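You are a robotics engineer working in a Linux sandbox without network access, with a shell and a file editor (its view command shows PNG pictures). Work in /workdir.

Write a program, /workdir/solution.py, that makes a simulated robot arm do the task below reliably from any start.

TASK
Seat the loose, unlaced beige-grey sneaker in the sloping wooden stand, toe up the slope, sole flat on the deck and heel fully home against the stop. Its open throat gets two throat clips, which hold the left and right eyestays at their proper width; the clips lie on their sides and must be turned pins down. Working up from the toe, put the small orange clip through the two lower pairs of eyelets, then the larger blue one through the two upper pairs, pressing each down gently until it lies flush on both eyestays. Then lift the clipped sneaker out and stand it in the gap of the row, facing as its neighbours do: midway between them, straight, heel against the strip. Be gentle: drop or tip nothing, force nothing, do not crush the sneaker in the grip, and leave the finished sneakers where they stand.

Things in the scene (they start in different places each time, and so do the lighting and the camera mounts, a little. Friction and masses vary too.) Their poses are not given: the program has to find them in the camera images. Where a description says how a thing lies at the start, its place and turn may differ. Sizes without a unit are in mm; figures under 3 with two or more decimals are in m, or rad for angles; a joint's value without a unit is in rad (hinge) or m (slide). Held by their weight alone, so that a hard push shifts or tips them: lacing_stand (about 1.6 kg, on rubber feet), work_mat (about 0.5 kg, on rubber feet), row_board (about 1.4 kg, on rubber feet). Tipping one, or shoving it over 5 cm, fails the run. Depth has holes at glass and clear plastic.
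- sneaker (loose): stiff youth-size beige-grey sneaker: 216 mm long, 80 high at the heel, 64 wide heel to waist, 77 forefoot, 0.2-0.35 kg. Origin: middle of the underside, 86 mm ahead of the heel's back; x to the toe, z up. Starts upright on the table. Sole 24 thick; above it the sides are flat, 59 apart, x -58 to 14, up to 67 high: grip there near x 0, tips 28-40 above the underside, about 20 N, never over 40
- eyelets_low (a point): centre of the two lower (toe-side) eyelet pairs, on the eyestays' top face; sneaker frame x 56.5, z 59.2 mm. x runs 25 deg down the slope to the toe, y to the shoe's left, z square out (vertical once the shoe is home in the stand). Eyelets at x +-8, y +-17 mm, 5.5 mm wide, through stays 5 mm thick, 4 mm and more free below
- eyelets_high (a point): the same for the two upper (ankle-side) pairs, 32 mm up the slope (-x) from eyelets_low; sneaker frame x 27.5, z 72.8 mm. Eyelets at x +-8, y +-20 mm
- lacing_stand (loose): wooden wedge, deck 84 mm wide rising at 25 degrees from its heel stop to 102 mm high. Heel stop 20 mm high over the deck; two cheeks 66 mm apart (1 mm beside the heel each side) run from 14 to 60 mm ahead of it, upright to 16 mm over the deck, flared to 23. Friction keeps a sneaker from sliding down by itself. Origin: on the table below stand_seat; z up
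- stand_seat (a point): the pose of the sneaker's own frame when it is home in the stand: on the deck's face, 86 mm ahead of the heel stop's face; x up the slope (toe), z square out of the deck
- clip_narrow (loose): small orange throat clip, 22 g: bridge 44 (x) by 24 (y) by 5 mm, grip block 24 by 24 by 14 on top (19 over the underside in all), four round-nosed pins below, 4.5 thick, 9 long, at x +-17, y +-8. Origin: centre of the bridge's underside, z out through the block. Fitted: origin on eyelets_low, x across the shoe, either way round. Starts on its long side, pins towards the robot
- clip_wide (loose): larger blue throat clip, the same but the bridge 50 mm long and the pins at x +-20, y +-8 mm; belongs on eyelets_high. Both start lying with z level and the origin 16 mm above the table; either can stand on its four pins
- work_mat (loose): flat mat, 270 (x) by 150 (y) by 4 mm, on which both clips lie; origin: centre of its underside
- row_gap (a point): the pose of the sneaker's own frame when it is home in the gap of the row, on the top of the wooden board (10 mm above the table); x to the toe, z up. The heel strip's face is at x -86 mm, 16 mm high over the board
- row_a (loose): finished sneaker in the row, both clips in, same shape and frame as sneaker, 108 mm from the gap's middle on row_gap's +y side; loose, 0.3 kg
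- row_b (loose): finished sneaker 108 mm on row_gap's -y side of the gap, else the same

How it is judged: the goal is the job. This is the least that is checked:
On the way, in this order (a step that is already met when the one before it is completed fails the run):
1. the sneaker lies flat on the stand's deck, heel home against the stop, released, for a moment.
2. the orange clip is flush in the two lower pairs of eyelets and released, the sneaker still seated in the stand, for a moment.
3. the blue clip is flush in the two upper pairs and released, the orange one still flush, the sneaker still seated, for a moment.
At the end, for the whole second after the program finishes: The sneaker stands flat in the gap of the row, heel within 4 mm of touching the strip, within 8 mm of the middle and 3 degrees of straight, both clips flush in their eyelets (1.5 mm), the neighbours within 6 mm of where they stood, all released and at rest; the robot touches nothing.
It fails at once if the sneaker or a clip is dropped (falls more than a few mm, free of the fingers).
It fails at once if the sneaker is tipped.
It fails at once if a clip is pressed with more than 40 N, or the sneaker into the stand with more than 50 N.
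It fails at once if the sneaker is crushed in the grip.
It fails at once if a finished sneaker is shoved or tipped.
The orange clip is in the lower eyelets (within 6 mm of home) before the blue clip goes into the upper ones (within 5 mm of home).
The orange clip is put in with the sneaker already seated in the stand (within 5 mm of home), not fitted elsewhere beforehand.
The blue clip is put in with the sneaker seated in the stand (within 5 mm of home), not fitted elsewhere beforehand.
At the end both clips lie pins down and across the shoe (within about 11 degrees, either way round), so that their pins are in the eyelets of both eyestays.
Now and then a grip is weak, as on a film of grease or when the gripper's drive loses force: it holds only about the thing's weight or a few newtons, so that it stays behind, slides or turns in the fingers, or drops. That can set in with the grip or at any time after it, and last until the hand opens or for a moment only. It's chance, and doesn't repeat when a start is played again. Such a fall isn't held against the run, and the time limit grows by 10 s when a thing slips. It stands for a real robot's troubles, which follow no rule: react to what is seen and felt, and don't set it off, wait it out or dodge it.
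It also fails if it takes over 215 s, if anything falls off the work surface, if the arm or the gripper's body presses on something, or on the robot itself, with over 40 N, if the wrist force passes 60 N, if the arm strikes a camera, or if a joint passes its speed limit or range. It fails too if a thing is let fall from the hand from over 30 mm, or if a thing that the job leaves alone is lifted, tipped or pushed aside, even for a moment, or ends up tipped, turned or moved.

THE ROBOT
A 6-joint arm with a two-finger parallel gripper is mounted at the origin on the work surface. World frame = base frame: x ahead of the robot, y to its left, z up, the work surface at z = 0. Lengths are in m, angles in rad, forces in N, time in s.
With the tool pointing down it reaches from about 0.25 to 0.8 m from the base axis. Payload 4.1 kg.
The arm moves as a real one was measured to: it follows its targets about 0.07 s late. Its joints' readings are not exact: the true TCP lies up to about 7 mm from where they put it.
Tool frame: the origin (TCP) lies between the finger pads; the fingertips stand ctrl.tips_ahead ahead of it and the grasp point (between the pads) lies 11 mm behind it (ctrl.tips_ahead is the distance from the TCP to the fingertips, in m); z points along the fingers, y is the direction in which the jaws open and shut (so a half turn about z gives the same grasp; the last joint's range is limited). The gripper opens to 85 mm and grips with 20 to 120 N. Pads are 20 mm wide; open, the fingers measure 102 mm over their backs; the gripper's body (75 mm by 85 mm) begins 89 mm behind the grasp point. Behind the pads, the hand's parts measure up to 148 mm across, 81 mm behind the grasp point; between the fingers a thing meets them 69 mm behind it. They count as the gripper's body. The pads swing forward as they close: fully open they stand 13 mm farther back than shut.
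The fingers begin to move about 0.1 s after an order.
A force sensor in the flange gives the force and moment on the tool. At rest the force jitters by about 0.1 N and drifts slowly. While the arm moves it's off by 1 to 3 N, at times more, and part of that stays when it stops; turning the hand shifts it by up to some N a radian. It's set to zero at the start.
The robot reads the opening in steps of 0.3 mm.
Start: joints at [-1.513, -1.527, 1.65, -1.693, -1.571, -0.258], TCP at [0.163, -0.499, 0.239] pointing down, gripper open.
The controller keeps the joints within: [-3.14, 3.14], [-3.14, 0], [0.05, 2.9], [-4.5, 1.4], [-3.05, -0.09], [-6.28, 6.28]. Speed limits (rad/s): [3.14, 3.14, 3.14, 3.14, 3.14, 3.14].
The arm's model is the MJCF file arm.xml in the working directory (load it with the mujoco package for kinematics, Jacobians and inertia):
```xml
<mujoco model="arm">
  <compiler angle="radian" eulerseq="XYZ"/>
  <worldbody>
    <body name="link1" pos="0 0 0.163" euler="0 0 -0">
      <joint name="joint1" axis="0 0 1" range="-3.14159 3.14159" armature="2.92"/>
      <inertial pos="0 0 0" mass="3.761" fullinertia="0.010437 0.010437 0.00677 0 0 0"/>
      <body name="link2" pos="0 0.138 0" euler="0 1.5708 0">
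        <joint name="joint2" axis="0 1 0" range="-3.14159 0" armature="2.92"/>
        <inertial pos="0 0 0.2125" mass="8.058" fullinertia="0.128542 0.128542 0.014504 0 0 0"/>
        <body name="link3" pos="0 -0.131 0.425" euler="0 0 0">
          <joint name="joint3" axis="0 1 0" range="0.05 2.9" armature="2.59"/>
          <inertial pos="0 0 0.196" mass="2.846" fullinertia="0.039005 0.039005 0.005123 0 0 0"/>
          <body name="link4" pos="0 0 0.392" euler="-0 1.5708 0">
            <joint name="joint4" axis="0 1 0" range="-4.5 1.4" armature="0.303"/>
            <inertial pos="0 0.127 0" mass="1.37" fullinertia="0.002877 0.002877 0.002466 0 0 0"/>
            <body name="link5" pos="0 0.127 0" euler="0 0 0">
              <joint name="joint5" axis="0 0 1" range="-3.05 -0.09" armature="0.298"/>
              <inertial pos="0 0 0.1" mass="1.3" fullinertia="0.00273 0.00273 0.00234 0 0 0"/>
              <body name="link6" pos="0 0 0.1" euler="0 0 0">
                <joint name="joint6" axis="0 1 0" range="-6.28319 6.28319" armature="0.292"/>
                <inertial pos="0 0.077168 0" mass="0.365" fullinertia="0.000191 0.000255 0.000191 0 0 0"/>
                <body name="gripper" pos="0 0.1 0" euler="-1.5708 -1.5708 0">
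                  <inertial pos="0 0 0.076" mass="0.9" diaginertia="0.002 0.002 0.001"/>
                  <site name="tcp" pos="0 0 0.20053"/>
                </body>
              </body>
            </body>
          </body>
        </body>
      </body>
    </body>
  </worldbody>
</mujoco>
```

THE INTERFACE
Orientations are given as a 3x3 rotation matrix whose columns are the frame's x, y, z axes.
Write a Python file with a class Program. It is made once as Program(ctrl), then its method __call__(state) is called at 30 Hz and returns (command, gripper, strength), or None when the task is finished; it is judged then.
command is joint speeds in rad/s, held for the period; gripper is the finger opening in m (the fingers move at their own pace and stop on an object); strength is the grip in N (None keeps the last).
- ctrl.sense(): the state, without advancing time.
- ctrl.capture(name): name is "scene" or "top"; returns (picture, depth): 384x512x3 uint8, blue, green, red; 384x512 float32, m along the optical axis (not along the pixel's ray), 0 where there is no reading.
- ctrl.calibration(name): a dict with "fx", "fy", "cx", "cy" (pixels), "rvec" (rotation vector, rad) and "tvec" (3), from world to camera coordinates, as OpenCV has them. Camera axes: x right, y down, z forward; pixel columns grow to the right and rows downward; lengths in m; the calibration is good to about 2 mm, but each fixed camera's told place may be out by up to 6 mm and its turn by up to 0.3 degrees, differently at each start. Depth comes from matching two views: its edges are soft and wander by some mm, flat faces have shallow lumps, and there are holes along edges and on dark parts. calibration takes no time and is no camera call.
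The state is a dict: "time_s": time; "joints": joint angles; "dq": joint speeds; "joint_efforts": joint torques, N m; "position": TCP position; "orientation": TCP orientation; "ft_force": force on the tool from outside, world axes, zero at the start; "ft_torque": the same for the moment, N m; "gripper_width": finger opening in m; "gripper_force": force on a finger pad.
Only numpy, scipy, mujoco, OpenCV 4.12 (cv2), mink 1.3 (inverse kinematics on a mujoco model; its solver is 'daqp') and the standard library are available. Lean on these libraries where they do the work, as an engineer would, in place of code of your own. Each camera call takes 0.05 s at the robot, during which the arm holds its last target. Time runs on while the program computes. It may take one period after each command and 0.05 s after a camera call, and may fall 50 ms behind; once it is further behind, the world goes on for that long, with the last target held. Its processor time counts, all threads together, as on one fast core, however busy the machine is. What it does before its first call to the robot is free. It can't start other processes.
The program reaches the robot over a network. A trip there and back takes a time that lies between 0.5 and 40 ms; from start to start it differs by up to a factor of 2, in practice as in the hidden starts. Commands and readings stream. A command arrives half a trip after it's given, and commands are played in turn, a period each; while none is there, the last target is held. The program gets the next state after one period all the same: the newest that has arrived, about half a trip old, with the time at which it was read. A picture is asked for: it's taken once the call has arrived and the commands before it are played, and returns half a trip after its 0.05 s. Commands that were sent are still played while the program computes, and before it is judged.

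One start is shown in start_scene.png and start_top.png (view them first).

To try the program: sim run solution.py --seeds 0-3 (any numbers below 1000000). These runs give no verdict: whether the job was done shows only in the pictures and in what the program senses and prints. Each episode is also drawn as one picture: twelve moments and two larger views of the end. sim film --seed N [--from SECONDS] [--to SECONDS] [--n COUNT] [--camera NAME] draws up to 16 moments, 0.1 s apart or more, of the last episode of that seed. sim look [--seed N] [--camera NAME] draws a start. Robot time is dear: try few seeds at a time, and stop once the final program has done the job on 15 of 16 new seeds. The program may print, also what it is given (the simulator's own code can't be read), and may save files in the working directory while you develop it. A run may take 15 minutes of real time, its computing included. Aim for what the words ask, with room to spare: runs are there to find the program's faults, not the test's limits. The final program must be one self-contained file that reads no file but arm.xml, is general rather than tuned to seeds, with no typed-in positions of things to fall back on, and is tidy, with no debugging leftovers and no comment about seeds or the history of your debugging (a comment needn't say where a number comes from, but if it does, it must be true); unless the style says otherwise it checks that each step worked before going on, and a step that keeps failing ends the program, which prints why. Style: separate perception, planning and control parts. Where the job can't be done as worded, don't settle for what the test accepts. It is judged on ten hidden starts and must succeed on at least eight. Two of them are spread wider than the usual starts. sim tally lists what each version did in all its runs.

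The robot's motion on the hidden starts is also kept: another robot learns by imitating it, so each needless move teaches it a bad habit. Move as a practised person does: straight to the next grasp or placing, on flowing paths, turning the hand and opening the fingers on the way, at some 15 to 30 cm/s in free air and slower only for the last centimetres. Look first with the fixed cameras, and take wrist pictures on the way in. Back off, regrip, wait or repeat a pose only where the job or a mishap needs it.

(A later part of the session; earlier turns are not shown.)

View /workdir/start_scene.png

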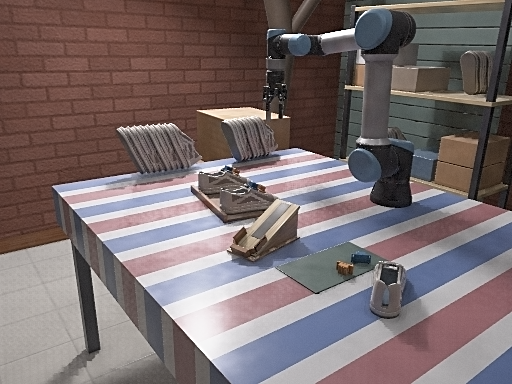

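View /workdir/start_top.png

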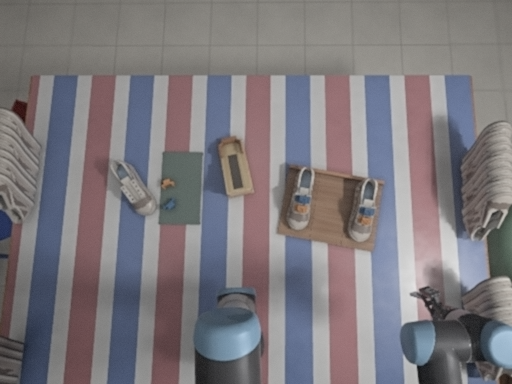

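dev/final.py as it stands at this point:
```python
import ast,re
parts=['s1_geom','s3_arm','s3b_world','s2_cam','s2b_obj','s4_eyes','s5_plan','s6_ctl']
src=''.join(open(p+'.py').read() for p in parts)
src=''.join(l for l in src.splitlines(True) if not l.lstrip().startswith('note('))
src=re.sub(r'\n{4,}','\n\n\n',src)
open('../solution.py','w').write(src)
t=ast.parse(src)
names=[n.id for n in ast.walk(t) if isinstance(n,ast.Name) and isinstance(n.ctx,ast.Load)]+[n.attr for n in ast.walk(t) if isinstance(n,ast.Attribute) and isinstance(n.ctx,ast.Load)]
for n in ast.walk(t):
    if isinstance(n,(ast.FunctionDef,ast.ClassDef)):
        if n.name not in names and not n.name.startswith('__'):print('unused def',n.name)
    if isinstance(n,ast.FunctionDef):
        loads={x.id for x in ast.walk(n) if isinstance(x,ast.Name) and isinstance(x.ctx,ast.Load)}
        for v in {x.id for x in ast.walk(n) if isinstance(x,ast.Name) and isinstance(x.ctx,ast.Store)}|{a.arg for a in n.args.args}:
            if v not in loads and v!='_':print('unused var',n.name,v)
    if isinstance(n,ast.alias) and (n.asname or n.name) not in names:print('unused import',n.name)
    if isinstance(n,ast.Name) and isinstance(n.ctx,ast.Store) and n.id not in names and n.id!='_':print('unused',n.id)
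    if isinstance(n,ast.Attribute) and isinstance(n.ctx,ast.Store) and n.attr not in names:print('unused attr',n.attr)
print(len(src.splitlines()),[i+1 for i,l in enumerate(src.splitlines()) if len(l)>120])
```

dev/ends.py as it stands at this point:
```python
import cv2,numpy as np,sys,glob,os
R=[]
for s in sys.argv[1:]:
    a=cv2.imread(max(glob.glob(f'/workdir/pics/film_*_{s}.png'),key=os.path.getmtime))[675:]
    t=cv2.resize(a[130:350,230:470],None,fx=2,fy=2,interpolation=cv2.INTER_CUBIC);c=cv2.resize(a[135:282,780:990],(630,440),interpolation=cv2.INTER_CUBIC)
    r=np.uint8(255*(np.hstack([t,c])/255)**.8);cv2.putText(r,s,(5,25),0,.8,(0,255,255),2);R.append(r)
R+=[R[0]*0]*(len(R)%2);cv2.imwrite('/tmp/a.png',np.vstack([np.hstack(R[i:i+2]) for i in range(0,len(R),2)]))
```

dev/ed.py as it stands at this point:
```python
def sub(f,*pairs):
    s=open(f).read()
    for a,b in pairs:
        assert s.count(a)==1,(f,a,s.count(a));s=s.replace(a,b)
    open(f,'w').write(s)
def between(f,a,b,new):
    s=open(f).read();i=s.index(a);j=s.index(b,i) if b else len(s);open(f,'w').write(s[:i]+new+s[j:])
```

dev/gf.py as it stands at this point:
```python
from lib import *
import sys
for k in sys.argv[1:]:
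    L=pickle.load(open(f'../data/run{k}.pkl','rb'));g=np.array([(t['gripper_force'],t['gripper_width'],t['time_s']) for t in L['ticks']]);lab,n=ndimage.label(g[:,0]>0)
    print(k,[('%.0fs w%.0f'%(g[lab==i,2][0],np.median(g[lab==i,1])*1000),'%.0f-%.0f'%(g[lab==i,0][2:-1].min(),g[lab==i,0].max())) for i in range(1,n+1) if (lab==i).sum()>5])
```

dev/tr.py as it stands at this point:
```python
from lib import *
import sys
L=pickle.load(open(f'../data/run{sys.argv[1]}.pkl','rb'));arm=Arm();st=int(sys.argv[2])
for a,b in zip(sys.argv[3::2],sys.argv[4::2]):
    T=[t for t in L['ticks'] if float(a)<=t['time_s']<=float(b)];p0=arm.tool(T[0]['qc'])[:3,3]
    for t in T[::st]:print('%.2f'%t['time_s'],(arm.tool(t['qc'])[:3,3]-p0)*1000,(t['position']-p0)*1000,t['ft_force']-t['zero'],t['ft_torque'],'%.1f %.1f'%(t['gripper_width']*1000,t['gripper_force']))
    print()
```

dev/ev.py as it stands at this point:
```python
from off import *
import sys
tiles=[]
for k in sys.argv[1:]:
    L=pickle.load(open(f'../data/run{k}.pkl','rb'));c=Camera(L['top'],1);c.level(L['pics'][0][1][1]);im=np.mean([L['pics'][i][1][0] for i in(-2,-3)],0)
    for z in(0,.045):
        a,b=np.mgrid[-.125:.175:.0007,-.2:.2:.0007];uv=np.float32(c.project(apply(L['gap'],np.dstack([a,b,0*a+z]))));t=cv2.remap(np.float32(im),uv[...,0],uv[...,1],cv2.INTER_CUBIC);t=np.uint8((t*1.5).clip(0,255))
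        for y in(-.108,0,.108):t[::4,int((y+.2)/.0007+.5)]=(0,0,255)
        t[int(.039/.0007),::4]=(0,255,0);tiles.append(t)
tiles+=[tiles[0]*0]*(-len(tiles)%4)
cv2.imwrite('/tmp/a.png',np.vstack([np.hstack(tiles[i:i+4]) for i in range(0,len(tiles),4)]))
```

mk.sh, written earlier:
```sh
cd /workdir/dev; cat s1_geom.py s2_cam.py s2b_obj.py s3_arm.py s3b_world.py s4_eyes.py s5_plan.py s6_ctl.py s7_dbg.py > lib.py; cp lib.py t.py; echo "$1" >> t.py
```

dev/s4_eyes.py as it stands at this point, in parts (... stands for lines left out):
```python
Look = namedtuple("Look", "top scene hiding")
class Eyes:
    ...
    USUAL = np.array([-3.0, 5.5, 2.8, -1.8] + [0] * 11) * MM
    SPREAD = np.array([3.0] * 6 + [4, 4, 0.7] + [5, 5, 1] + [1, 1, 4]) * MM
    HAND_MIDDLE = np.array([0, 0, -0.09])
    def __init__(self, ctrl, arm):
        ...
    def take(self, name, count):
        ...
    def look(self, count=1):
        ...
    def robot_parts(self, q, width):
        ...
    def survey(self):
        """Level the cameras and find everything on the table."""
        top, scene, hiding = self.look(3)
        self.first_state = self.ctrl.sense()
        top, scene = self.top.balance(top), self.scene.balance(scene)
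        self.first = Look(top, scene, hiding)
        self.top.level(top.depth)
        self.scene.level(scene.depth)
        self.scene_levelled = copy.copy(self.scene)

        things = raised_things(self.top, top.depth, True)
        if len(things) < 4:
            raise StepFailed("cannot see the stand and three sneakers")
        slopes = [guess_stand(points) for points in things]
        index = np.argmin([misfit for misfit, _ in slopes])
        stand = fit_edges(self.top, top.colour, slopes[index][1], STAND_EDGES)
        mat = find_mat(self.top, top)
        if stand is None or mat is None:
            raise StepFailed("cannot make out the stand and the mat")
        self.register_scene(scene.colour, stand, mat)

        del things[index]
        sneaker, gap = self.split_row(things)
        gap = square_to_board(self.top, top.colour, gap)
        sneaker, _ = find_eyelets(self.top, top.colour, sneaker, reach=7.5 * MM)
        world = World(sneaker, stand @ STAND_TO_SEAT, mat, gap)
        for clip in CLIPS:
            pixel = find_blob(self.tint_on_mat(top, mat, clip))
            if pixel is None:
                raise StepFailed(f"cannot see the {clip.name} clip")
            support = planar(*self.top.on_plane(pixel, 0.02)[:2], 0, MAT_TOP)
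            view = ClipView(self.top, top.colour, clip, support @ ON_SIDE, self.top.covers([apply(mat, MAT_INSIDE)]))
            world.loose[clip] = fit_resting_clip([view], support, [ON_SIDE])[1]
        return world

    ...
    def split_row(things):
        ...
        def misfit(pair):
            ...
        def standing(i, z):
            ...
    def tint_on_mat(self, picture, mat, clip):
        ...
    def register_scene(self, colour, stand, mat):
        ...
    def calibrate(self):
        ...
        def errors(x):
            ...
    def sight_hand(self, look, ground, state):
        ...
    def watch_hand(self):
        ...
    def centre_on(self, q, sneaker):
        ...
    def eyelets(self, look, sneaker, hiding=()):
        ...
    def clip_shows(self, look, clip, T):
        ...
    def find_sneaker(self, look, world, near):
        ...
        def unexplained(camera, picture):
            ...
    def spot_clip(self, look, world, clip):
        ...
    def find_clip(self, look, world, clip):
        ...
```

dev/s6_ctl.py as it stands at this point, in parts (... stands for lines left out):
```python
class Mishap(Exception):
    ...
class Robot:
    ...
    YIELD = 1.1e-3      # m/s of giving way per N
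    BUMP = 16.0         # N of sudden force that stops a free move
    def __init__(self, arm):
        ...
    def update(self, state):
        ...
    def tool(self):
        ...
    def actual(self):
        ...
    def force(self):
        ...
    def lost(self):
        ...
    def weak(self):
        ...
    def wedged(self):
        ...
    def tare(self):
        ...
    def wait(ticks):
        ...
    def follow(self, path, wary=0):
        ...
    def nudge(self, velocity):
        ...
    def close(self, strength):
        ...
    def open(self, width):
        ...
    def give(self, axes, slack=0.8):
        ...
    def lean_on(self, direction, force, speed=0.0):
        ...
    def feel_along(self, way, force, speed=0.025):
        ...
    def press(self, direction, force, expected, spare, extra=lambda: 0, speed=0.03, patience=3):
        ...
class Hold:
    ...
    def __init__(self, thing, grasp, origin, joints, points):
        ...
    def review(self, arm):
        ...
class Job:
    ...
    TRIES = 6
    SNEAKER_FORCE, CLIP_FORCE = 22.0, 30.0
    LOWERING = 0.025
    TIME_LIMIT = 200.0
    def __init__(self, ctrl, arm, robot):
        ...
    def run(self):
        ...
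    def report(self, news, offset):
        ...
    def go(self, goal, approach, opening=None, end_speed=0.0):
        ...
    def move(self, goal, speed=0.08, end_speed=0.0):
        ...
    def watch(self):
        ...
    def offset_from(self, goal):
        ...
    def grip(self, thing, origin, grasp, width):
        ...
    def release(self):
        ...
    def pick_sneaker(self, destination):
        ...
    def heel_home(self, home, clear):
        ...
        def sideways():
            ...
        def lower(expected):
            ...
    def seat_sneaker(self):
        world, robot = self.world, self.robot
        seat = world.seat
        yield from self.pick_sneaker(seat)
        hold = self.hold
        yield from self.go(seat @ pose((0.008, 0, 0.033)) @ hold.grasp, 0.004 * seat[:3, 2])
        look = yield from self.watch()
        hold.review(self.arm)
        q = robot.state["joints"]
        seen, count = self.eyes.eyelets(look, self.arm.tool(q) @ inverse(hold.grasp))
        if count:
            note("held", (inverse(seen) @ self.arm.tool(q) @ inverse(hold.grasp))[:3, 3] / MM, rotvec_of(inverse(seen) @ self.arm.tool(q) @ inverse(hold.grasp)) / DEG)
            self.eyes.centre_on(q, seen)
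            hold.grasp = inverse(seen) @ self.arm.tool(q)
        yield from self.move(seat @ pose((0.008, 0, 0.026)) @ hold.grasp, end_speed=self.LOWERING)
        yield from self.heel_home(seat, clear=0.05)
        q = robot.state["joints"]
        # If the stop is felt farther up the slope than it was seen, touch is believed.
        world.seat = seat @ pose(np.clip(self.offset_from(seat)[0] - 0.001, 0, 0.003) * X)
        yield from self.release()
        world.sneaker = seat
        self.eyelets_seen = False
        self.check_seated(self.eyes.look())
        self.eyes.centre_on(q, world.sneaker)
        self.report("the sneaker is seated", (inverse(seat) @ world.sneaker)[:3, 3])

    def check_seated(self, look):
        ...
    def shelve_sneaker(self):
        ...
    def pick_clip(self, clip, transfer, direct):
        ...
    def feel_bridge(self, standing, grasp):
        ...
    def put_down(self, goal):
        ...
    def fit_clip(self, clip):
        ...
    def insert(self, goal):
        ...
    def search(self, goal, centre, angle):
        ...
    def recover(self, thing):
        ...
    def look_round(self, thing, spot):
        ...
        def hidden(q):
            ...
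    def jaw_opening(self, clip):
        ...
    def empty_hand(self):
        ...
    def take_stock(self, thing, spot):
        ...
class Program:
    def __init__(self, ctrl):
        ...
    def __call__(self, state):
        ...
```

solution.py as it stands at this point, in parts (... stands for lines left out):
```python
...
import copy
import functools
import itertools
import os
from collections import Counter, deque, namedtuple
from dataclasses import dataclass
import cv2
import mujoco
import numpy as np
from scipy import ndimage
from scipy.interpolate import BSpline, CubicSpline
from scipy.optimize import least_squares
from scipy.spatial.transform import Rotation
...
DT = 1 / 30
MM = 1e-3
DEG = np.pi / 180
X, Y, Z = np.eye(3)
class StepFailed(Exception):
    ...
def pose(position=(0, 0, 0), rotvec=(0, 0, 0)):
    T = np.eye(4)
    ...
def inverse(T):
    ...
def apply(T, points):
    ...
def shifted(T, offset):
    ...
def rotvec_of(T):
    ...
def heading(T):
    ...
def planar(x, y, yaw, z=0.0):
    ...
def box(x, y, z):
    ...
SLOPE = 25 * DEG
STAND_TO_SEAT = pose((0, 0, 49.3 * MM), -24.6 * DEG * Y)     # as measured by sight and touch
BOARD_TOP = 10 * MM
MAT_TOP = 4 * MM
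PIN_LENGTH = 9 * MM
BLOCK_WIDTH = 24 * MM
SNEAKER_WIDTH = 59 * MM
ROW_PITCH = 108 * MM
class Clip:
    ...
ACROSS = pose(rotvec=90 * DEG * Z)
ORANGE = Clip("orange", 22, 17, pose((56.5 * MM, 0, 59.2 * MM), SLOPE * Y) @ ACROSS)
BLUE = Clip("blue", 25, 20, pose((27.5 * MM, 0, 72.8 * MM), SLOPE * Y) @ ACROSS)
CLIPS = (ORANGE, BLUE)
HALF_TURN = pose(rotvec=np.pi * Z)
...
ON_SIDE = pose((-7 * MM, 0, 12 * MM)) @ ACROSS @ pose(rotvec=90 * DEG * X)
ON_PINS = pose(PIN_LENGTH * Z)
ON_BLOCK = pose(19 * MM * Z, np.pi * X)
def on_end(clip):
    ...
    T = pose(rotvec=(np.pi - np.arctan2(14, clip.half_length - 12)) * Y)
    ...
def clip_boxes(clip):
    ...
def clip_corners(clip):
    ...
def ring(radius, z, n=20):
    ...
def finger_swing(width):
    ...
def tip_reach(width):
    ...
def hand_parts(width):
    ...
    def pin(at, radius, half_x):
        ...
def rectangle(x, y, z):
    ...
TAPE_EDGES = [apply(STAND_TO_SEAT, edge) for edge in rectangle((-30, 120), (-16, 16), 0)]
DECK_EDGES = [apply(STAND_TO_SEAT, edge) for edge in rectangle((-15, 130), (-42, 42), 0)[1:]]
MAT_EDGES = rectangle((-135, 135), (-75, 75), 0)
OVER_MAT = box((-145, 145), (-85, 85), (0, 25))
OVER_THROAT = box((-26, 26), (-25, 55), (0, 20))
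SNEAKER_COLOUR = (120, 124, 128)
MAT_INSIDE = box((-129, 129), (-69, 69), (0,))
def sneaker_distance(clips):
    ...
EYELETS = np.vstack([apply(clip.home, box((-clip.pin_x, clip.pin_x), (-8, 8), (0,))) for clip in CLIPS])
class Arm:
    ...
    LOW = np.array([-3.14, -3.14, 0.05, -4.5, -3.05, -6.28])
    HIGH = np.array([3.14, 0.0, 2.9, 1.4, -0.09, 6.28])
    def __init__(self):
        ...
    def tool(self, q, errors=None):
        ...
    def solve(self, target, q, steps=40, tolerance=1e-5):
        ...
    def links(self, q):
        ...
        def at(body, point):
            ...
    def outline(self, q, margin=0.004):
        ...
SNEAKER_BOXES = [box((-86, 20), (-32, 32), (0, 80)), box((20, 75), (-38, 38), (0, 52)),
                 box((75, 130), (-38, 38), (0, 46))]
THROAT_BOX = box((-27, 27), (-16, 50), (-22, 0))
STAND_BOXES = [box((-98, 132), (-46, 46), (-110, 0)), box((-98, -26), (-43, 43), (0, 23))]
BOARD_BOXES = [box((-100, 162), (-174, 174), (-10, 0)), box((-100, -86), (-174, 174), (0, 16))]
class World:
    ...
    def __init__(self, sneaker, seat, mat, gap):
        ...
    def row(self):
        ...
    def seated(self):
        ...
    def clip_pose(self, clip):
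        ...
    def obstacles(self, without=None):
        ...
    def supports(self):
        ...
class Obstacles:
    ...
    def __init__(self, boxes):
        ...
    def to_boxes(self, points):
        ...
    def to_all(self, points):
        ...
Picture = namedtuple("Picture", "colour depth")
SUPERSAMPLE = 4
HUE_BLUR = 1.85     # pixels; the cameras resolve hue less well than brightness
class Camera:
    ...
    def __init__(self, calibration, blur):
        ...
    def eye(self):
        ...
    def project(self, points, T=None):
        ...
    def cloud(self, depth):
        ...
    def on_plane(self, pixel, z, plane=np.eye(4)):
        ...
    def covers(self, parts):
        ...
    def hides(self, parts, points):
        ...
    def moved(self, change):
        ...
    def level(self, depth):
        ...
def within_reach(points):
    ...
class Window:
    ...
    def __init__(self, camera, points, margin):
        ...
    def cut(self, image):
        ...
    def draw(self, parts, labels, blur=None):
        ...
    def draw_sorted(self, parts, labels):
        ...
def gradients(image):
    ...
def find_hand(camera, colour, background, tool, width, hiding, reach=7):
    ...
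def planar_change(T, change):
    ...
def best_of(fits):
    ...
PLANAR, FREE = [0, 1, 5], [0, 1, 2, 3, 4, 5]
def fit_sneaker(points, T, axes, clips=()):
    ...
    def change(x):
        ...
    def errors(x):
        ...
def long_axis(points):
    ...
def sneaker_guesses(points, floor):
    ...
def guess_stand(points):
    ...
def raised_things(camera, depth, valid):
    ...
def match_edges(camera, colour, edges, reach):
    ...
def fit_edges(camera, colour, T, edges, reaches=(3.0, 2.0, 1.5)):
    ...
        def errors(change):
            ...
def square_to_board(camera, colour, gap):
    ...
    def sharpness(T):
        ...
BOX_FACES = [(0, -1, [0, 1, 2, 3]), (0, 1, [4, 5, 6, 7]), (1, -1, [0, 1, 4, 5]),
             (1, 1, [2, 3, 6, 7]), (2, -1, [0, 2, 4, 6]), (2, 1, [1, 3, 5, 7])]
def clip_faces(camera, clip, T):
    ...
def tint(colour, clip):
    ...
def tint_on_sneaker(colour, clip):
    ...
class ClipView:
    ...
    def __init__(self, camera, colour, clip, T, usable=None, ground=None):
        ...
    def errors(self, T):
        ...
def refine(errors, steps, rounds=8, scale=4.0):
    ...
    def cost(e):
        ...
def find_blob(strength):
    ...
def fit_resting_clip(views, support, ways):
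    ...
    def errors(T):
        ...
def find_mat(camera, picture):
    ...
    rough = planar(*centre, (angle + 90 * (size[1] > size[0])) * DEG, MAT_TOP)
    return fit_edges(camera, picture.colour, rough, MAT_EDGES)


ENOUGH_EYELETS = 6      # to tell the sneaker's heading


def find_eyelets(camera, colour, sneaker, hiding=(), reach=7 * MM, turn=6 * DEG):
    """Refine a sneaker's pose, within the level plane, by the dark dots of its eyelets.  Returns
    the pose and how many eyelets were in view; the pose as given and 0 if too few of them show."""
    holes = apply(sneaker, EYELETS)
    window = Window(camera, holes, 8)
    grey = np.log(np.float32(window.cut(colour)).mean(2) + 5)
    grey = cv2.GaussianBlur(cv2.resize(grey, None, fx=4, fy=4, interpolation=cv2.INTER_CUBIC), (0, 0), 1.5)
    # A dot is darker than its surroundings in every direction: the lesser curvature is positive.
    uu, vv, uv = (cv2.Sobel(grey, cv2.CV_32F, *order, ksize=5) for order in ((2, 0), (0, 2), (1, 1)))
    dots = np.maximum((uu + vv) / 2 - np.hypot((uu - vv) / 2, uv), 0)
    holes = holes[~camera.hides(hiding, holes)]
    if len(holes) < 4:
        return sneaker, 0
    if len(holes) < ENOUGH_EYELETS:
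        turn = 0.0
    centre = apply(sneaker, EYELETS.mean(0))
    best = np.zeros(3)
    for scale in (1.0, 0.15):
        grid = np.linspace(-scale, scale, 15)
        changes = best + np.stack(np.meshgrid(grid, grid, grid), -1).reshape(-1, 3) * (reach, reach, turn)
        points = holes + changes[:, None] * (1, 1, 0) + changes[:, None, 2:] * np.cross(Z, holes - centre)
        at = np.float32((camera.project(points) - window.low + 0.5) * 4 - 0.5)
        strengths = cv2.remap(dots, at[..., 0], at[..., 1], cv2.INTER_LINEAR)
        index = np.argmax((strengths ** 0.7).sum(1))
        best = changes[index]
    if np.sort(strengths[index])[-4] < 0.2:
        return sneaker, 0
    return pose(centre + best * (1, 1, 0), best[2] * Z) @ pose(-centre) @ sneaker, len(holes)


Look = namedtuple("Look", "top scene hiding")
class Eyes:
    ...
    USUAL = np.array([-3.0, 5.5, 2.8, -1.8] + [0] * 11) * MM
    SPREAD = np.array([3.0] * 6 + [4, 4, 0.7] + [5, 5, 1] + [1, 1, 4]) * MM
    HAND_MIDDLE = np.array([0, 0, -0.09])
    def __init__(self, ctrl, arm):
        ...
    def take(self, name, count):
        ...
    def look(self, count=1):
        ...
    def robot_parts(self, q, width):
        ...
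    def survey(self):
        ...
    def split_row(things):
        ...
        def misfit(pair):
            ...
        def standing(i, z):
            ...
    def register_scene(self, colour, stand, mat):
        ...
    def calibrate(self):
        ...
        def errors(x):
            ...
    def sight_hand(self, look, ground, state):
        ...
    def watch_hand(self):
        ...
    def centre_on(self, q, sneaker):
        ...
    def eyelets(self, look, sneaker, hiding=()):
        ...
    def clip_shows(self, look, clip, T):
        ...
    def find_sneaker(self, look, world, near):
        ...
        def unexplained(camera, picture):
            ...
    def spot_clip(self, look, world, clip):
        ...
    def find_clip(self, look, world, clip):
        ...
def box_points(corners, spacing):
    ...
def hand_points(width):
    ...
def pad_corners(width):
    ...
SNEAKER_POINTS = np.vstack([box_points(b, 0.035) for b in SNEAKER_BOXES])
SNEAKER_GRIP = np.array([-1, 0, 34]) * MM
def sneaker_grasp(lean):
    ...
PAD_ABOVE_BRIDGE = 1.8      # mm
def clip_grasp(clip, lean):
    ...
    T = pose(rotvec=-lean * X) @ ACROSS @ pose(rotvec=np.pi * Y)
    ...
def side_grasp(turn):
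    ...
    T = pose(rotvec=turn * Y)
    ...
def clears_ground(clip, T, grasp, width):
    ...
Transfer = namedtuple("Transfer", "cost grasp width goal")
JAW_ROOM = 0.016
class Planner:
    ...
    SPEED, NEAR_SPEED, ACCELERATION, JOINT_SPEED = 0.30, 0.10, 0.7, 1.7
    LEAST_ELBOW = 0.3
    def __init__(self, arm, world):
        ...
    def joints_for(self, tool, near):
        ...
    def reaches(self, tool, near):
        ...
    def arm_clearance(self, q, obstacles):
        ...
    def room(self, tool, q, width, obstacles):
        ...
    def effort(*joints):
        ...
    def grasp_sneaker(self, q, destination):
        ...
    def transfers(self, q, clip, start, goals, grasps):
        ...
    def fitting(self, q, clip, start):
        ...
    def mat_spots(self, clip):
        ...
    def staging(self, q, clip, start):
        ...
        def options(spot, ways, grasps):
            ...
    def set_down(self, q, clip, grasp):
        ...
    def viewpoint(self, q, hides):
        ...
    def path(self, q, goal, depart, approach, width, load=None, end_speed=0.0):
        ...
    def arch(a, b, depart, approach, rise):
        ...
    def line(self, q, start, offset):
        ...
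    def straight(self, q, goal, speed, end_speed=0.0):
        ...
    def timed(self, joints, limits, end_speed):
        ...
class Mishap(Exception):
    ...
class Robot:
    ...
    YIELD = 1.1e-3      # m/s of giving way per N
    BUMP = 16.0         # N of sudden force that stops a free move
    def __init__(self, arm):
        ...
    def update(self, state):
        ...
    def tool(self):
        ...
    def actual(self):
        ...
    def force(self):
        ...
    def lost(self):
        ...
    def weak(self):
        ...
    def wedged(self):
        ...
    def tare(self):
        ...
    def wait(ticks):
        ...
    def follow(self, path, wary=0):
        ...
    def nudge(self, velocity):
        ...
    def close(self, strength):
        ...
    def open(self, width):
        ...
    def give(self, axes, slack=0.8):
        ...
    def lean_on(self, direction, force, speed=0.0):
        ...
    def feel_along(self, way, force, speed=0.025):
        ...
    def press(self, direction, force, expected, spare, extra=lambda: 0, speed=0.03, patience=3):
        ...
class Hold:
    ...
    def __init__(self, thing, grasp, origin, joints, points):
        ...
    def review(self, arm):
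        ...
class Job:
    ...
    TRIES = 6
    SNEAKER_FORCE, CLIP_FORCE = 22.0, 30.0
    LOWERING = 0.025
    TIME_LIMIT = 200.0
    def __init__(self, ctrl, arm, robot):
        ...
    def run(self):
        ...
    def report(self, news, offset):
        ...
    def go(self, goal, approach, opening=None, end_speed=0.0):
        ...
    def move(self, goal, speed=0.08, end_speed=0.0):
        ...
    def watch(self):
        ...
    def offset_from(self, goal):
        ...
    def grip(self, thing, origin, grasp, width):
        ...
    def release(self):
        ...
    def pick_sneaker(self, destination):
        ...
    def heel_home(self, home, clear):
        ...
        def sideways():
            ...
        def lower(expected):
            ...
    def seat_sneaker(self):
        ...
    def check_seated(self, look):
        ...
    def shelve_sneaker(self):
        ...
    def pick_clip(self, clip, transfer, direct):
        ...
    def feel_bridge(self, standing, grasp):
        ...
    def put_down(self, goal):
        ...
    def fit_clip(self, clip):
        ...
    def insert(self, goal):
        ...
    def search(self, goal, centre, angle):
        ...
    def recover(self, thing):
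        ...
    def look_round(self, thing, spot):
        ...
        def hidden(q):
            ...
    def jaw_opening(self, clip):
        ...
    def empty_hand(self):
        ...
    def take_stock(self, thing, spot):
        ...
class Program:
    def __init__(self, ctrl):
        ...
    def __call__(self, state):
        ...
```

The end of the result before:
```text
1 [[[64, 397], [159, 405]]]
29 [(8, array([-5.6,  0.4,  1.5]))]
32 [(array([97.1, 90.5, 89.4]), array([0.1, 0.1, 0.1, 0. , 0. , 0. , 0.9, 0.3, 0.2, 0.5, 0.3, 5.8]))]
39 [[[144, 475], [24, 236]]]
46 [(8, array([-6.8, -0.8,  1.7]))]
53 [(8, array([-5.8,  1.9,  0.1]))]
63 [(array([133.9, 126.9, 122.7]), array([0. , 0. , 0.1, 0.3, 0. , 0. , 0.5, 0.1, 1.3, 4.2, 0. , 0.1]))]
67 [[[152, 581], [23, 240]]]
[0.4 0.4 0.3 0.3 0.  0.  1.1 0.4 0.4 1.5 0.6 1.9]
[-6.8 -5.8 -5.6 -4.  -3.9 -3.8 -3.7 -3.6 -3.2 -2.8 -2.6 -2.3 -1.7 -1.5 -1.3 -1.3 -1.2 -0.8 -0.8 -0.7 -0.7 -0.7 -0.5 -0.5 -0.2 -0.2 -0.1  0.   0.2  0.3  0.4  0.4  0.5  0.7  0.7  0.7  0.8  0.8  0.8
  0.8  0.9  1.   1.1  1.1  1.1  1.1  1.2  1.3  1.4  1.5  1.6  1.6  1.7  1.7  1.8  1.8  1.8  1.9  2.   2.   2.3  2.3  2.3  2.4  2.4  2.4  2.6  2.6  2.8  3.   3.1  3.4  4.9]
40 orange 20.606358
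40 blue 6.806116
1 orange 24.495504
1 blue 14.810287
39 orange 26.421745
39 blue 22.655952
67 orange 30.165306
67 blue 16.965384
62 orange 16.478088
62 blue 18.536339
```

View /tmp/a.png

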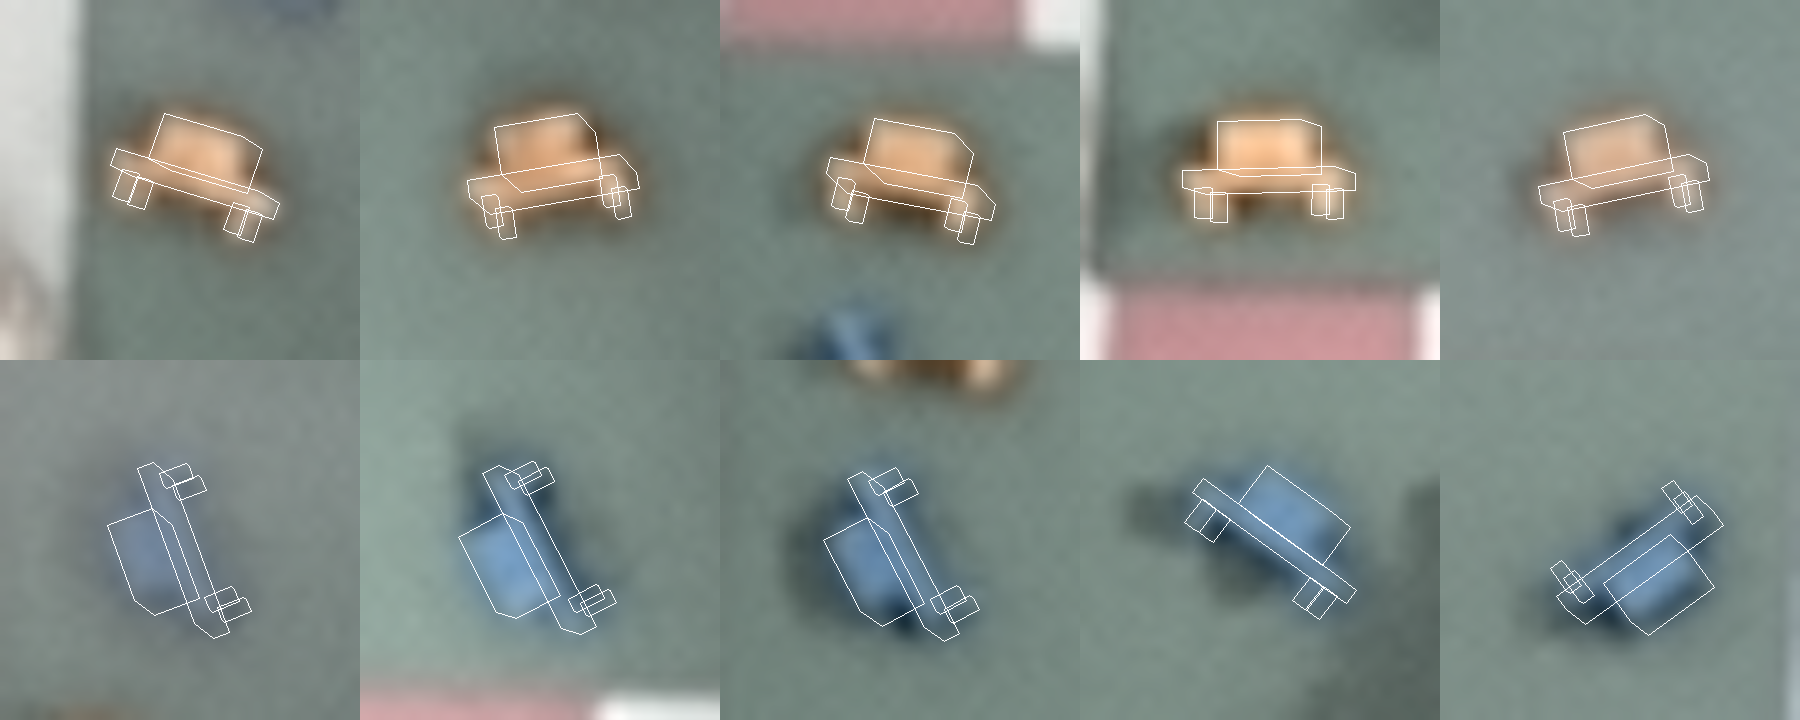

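```bash
cd /workdir/dev; sed -i 's/, reach=7.5 \* MM)/)/' s4_eyes.py; sed -i 's/reach=7 \* MM, turn/reach=7.5 * MM, turn/' s2b_obj.py; python final.py; sh mk.sh; rm /tmp/W.pkl; sed -i 's/range(40):$/range(73):/; s/k%40/k%73/g' dry.py; python dry.py 0 73 | tail -4; cd ..; sim run solution.py --seeds 2006,2008 | grep -v drawn; python dev/ends.py 2005 2006 2007 2008
```

View /tmp/a.png

```text
unused def Program
1905 []
Counter({'ok': 73, ('lean', np.float64(-1.0)): 71, ('staged', 'blue'): 5, ('lean', np.float64(-0.98)): 2, ('staged', 'orange'): 0})
seed 2006: ran (46.67 s, 1.12 s of it while the program computed)
  peaks (forces smoothed over 0.04 s; joint_speed as a share of its limit): {'wrist_N': 12.36, 'joint_speed': 0.54}
  printed:
    10.4 s: the sneaker is seated, (-0.2, 0.2, 0.1) mm from where expected
    While fitting the orange clip: the grip gave way
    23.9 s: the orange clip is in, (-0.0, -1.1, 1.1) mm from where expected
    While fitting the blue clip: the grip gave way
    37.4 s: the blue clip is in, (0.1, -0.8, 0.6) mm from where expected
    44.3 s: the sneaker stands in the row, (-1.5, -0.1, 0.0) mm from where expected
seed 2008: ran (34.91 s, 0.4 s of it while the program computed)
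  peaks (forces smoothed over 0.04 s; joint_speed as a share of its limit): {'wrist_N': 6.77, 'joint_speed': 0.54}
  printed:
    10.6 s: the sneaker is seated, (-0.0, -0.0, -0.0) mm from where expected
    17.9 s: the orange clip is in, (0.0, -0.0, -0.6) mm from where expected
    25.0 s: the blue clip is in, (0.0, -0.4, 1.9) mm from where expected
    32.5 s: the sneaker stands in the row, (-1.1, -0.1, -0.7) mm from where expected
2 run
```

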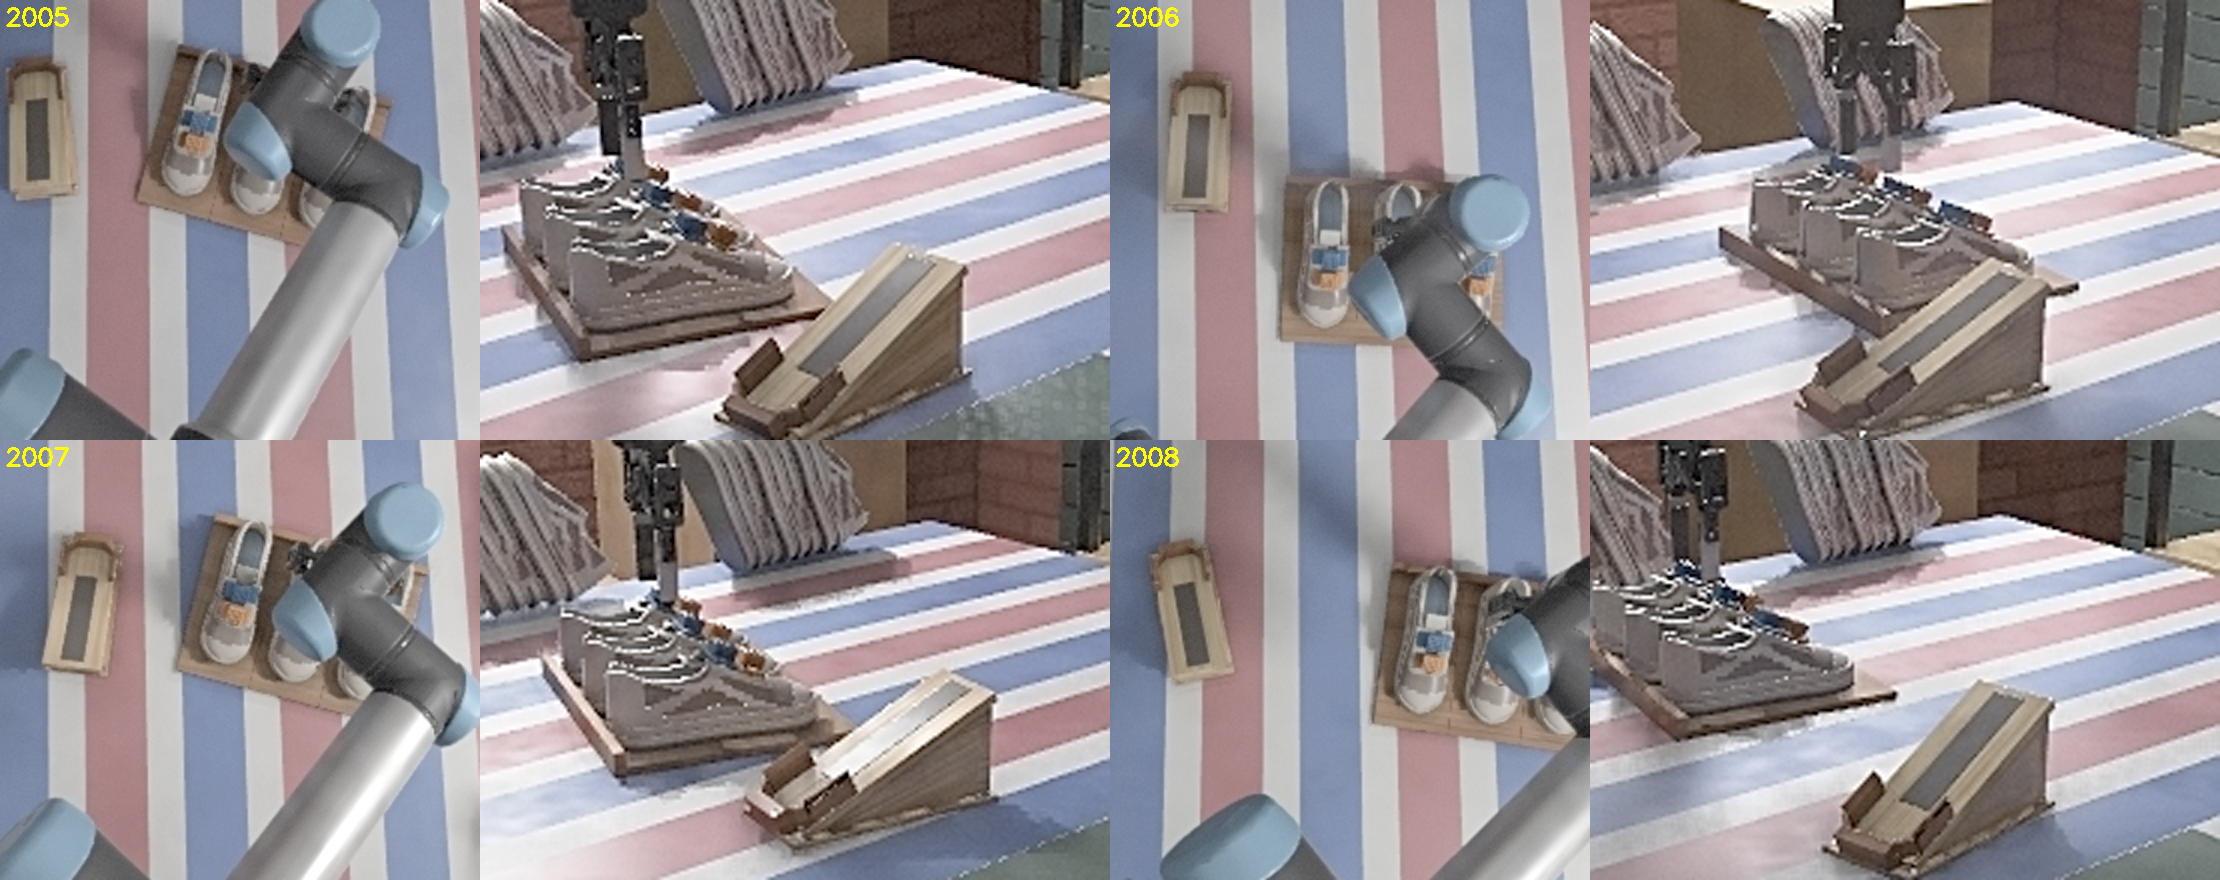

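```bash
cd /workdir/dev; python - <<'E'
from ed import *
sub('s6_ctl.py',('''        q = robot.state["joints"]
        # If the stop''','''        q, felt = robot.state["joints"], self.offset_from(seat)
        # If the stop'''),("np.clip(self.offset_from(seat)[0] - 0.001","np.clip(felt[0] - 0.001"),
('''"the sneaker is seated", (inverse(seat) @ world.sneaker)[:3, 3])''','''"the sneaker is seated", felt)'''))
E
python final.py; sh mk.sh; cd ..; sim run dev/t.py --seeds 2006; cd dev; python gf.py 20
```

```text
unused def Program
1905 []
seed 2006: ran (43.31 s, 0.79 s of it while the program computed)
  peaks (forces smoothed over 0.04 s; joint_speed as a share of its limit): {'wrist_N': 7.74, 'joint_speed': 0.54}
  printed:
    0.00   clipfit [33, 335]
    0.00   clipfit [33, 106]
    5.26 width 57.9 27.0
    7.66   calib tsts
    7.66 held [ 0.3 -0.1 -0.1] [-0.  0. -0.]
    8.09 down [ 8.  -0.1 25.3]
    9.32 deck [ 8.  -0.2  0.4] [ 1.2 -0.1  8.2]
    9.99 stop [ 0.2 -0.2  0.8] [-4.2 -0.3  6.1]
    10.19 release [ 0.3 -0.1  0.7] [-1.8 -0.8  4.1]
    10.46 seated [-0.1 -0.   0.1] [-0.7  0.  -1.4] 8
    10.5 s: the sneaker is seated, (0.3, -0.1, 0.7) mm from where expected
    10.46 plan 45 [-0.7  0.2 -0.7] [-0.7  0.1 -0.7]
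    12.83   calib tststs
    13.83 width 21.4 31.0
    While fitting the orange clip: the grip gave way
    14.30 recover
    18.03   clipfit [593, 193, 777, 427, 720, 774]
    18.03   found orange [519.6 271.1  16. ] [ 0.9 -0.3  0. ] [-0.8 -0.1  4.3]
    18.03 again [ 0.  -0.1 -0. ] 8
    18.03 plan 45 [-0.7  0.2 -0.7] [-0.7  0.  -0.7]
    20.34   calib tstststs
    21.34 width 21.4 30.9
    25.14 stall [-0.2 -0.9  1.3] [-0.7  1.   5.1]
    25.1 s: the orange clip is in, (-0.2, -0.9, 1.3) mm from where expected
    25.34 plan 40 [ 0.2 -0.7 -0.6] [-0.6  0.  -0.8]
    27.41   calib tststststs
    27.41 shows True
    28.41 width 21.4 31.5
    31.94 stall [-0.2 -1.   0.5] [-0.1  0.6  5. ]
    31.9 s: the blue clip is in, (-0.2, -1.0, 0.5) mm from where expected
    33.91 width 58.2 25.1
    36.38 down [ 9.3 -0.3 25.4]
    37.67 deck [ 8.9 -0.3 -0.3] [-1.   2.6 11.2]
    38.61 stop [-1.5 -0.6  0.1] [-6.2  1.1  1.9]
    38.81 release [-1.4 -0.6 -0. ] [-3.5  0.6  2.8]
    38.81 yaw [-0.  -0.1 -0. ]
    38.8 s: the sneaker stands in the row, (-1.4, -0.6, -0.0) mm from where expected
    39.91 DONE
    41.77 END [ 2.4 -0.1  1.3] [-1.6  0.5  2.3]
    saved 20
seed 2006 drawn, picture: /workdir/pics/film_109_2006.png
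1 run
20 [('5s w58', '26-27'), ('14s w23', '6-31'), ('21s w21', '31-31'), ('28s w21', '31-32'), ('34s w58', '24-26')]
```

```bash
cd /workdir/dev; python tr.py 20 1 13.7 14.9; python ev.py 20
```

View /tmp/a.png

```text
13.70 [0. 0. 0.] [-0. -0. -0.] [-0.1 -0.3  4.1] [-0.3 -1.2  0. ] 31.7 0.0
13.73 [0. 0. 0.] [ 0. -0. -0.] [-0.  -0.1  3.9] [-0.4 -1.2  0. ] 26.6 0.0
13.77 [0. 0. 0.] [ 0. -0.  0.] [ 5.4 -2.2 13.8] [-0.2 -0.2  0.1] 21.8 25.2
13.80 [0. 0. 0.] [ 0.2 -0.1  0.2] [ 0.9 -0.5  5.9] [-0.3 -0.9  0.1] 21.4 30.9
13.83 [-0.  -0.   0.2] [ 0.2 -0.1  0.2] [ 1.3 -0.6  6.4] [-0.3 -0.9  0.1] 21.4 31.0
13.87 [-0.  -0.   0.6] [ 0.2 -0.1  0.2] [ 1.4 -0.7  6.2] [-0.3 -1.   0. ] 21.4 30.9
13.90 [-0.  -0.   1.3] [ 0.1 -0.1  0.3] [0.3 0.1 3.7] [-0.4 -1.2  0. ] 21.4 30.7
13.93 [-0.  -0.   2.5] [ 0.  -0.1  0.4] [-0.2  0.   3.2] [-0.4 -1.2  0. ] 21.4 30.7
13.97 [-0.  -0.   4.4] [-0.  -0.1  0.8] [-0.1  0.4  3.7] [-0.4 -1.2  0. ] 21.4 30.7
14.00 [-0.1  0.   7. ] [-0.1 -0.1  1.7] [0.3 0.1 3.4] [-0.4 -1.3  0. ] 21.4 30.7
14.03 [-0.1  0.  10.3] [-0.1 -0.1  3.1] [-0.3 -0.2  3.1] [-0.4 -1.3  0. ] 21.4 30.7
14.07 [-0.1 -0.1 14.5] [-0.2 -0.   5.1] [ 0.1 -0.3  3.4] [-0.4 -1.3  0. ] 21.4 30.7
14.10 [-0.1 -0.6 19.4] [-0.2 -0.   7.9] [ 1.1 -0.5  2.5] [-0.4 -1.3  0. ] 21.4 30.7
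14.13 [-0.  -1.5 25.1] [-0.3 -0.2 11.4] [0.7 1.  3.1] [-0.4 -1.3 -0. ] 21.4 30.7
14.17 [ 0.1 -3.1 31.4] [-0.3 -0.4 15.7] [0.9 1.5 1.8] [-0.3 -1.3 -0. ] 21.4 30.7
14.20 [ 0.2 -4.1 35.1] [-0.3 -1.  20.8] [0.6 1.5 1.8] [-0.3 -1.3 -0. ] 23.7 5.8
14.23 [ 0.2 -4.5 37. ] [-0.2 -2.  26.4] [0.3 0.2 3.7] [-0.3 -1.1  0. ] 23.7 5.8
14.27 [ 0.2 -4.7 37.6] [ 0.2 -3.1 31.5] [ 0.5 -0.2  4. ] [-0.3 -1.   0. ] 23.7 5.8
14.30 [ 0.2 -4.7 37.6] [ 0.5 -4.  35.1] [0.1 0.1 5.1] [-0.3 -1.   0. ] 23.4 6.2
14.33 [ 0.2 -4.7 37.6] [ 0.6 -4.5 37.1] [ 0.2 -0.6  5.3] [-0.4 -1.1  0. ] 23.4 8.8
14.37 [ 0.2 -4.6 36.8] [ 0.6 -4.7 37.8] [-0.1  0.1 -0.5] [-0.4 -1.1  0. ] 23.0 10.1
14.40 [ 0.2 -4.5 36. ] [ 0.5 -4.7 37.9] [-0.5  0.3 -0.6] [-0.4 -1.1  0. ] 23.0 10.4
14.43 [ 0.2 -4.4 35.2] [ 0.4 -4.7 37.5] [-0.5  0.3 -0.5] [-0.4 -1.2  0. ] 23.0 10.4
14.47 [ 0.2 -4.3 34.3] [ 0.3 -4.5 36.8] [ 0.2  0.1 -0.8] [-0.4 -1.2  0. ] 23.0 10.4
14.50 [ 0.2 -4.2 33.5] [ 0.3 -4.4 35.9] [ 0.4  0.1 -0.9] [-0.4 -1.2  0. ] 23.0 10.4
14.53 [ 0.2 -4.1 32.7] [ 0.2 -4.4 35. ] [-0.2 -0.5 -0.9] [-0.4 -1.2  0. ] 23.0 10.4
14.57 [ 0.2 -4.  31.8] [ 0.2 -4.3 34.2] [ 0.1 -0.1 -1.1] [-0.4 -1.2  0. ] 23.0 10.4
14.60 [ 0.2 -3.9 31. ] [ 0.2 -4.2 33.3] [-0.2  0.2 -1. ] [-0.4 -1.2  0. ] 23.0 10.4
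14.63 [ 0.2 -3.8 30.2] [ 0.2 -4.1 32.5] [ 0.1 -0.2 -0.7] [-0.4 -1.2  0. ] 23.0 10.4
14.67 [ 0.2 -3.7 29.4] [ 0.2 -4.  31.6] [-0.1  0.3 -1.1] [-0.4 -1.2 -0. ] 23.0 10.4
14.70 [ 0.2 -3.6 28.5] [ 0.2 -3.9 30.8] [ 0.1  0.  -0.8] [-0.4 -1.2  0. ] 23.0 10.4
14.73 [ 0.2 -3.5 27.7] [ 0.2 -3.8 30. ] [ 0.2  0.3 -1.3] [-0.4 -1.2  0. ] 23.0 10.4
14.77 [ 0.2 -3.4 26.9] [ 0.2 -3.7 29.2] [ 0.7  0.1 -1.2] [-0.4 -1.2 -0. ] 23.0 10.4
14.80 [ 0.2 -3.3 26.1] [ 0.2 -3.6 28.3] [ 0.8  0.3 -1.2] [-0.4 -1.2  0. ] 23.0 10.4
14.83 [ 0.2 -3.2 25.2] [ 0.2 -3.5 27.5] [ 0.3  1.  -1.1] [-0.4 -1.2 -0. ] 23.0 10.4
14.87 [ 0.2 -3.1 24.4] [ 0.2 -3.4 26.7] [-0.4  1.1 -1.5] [-0.4 -1.2 -0. ] 23.0 10.4
14.90 [ 0.2 -3.  23.6] [ 0.2 -3.2 25.8] [ 0.1  1.  -1.8] [-0.4 -1.2  0. ] 23.0 10.4
```

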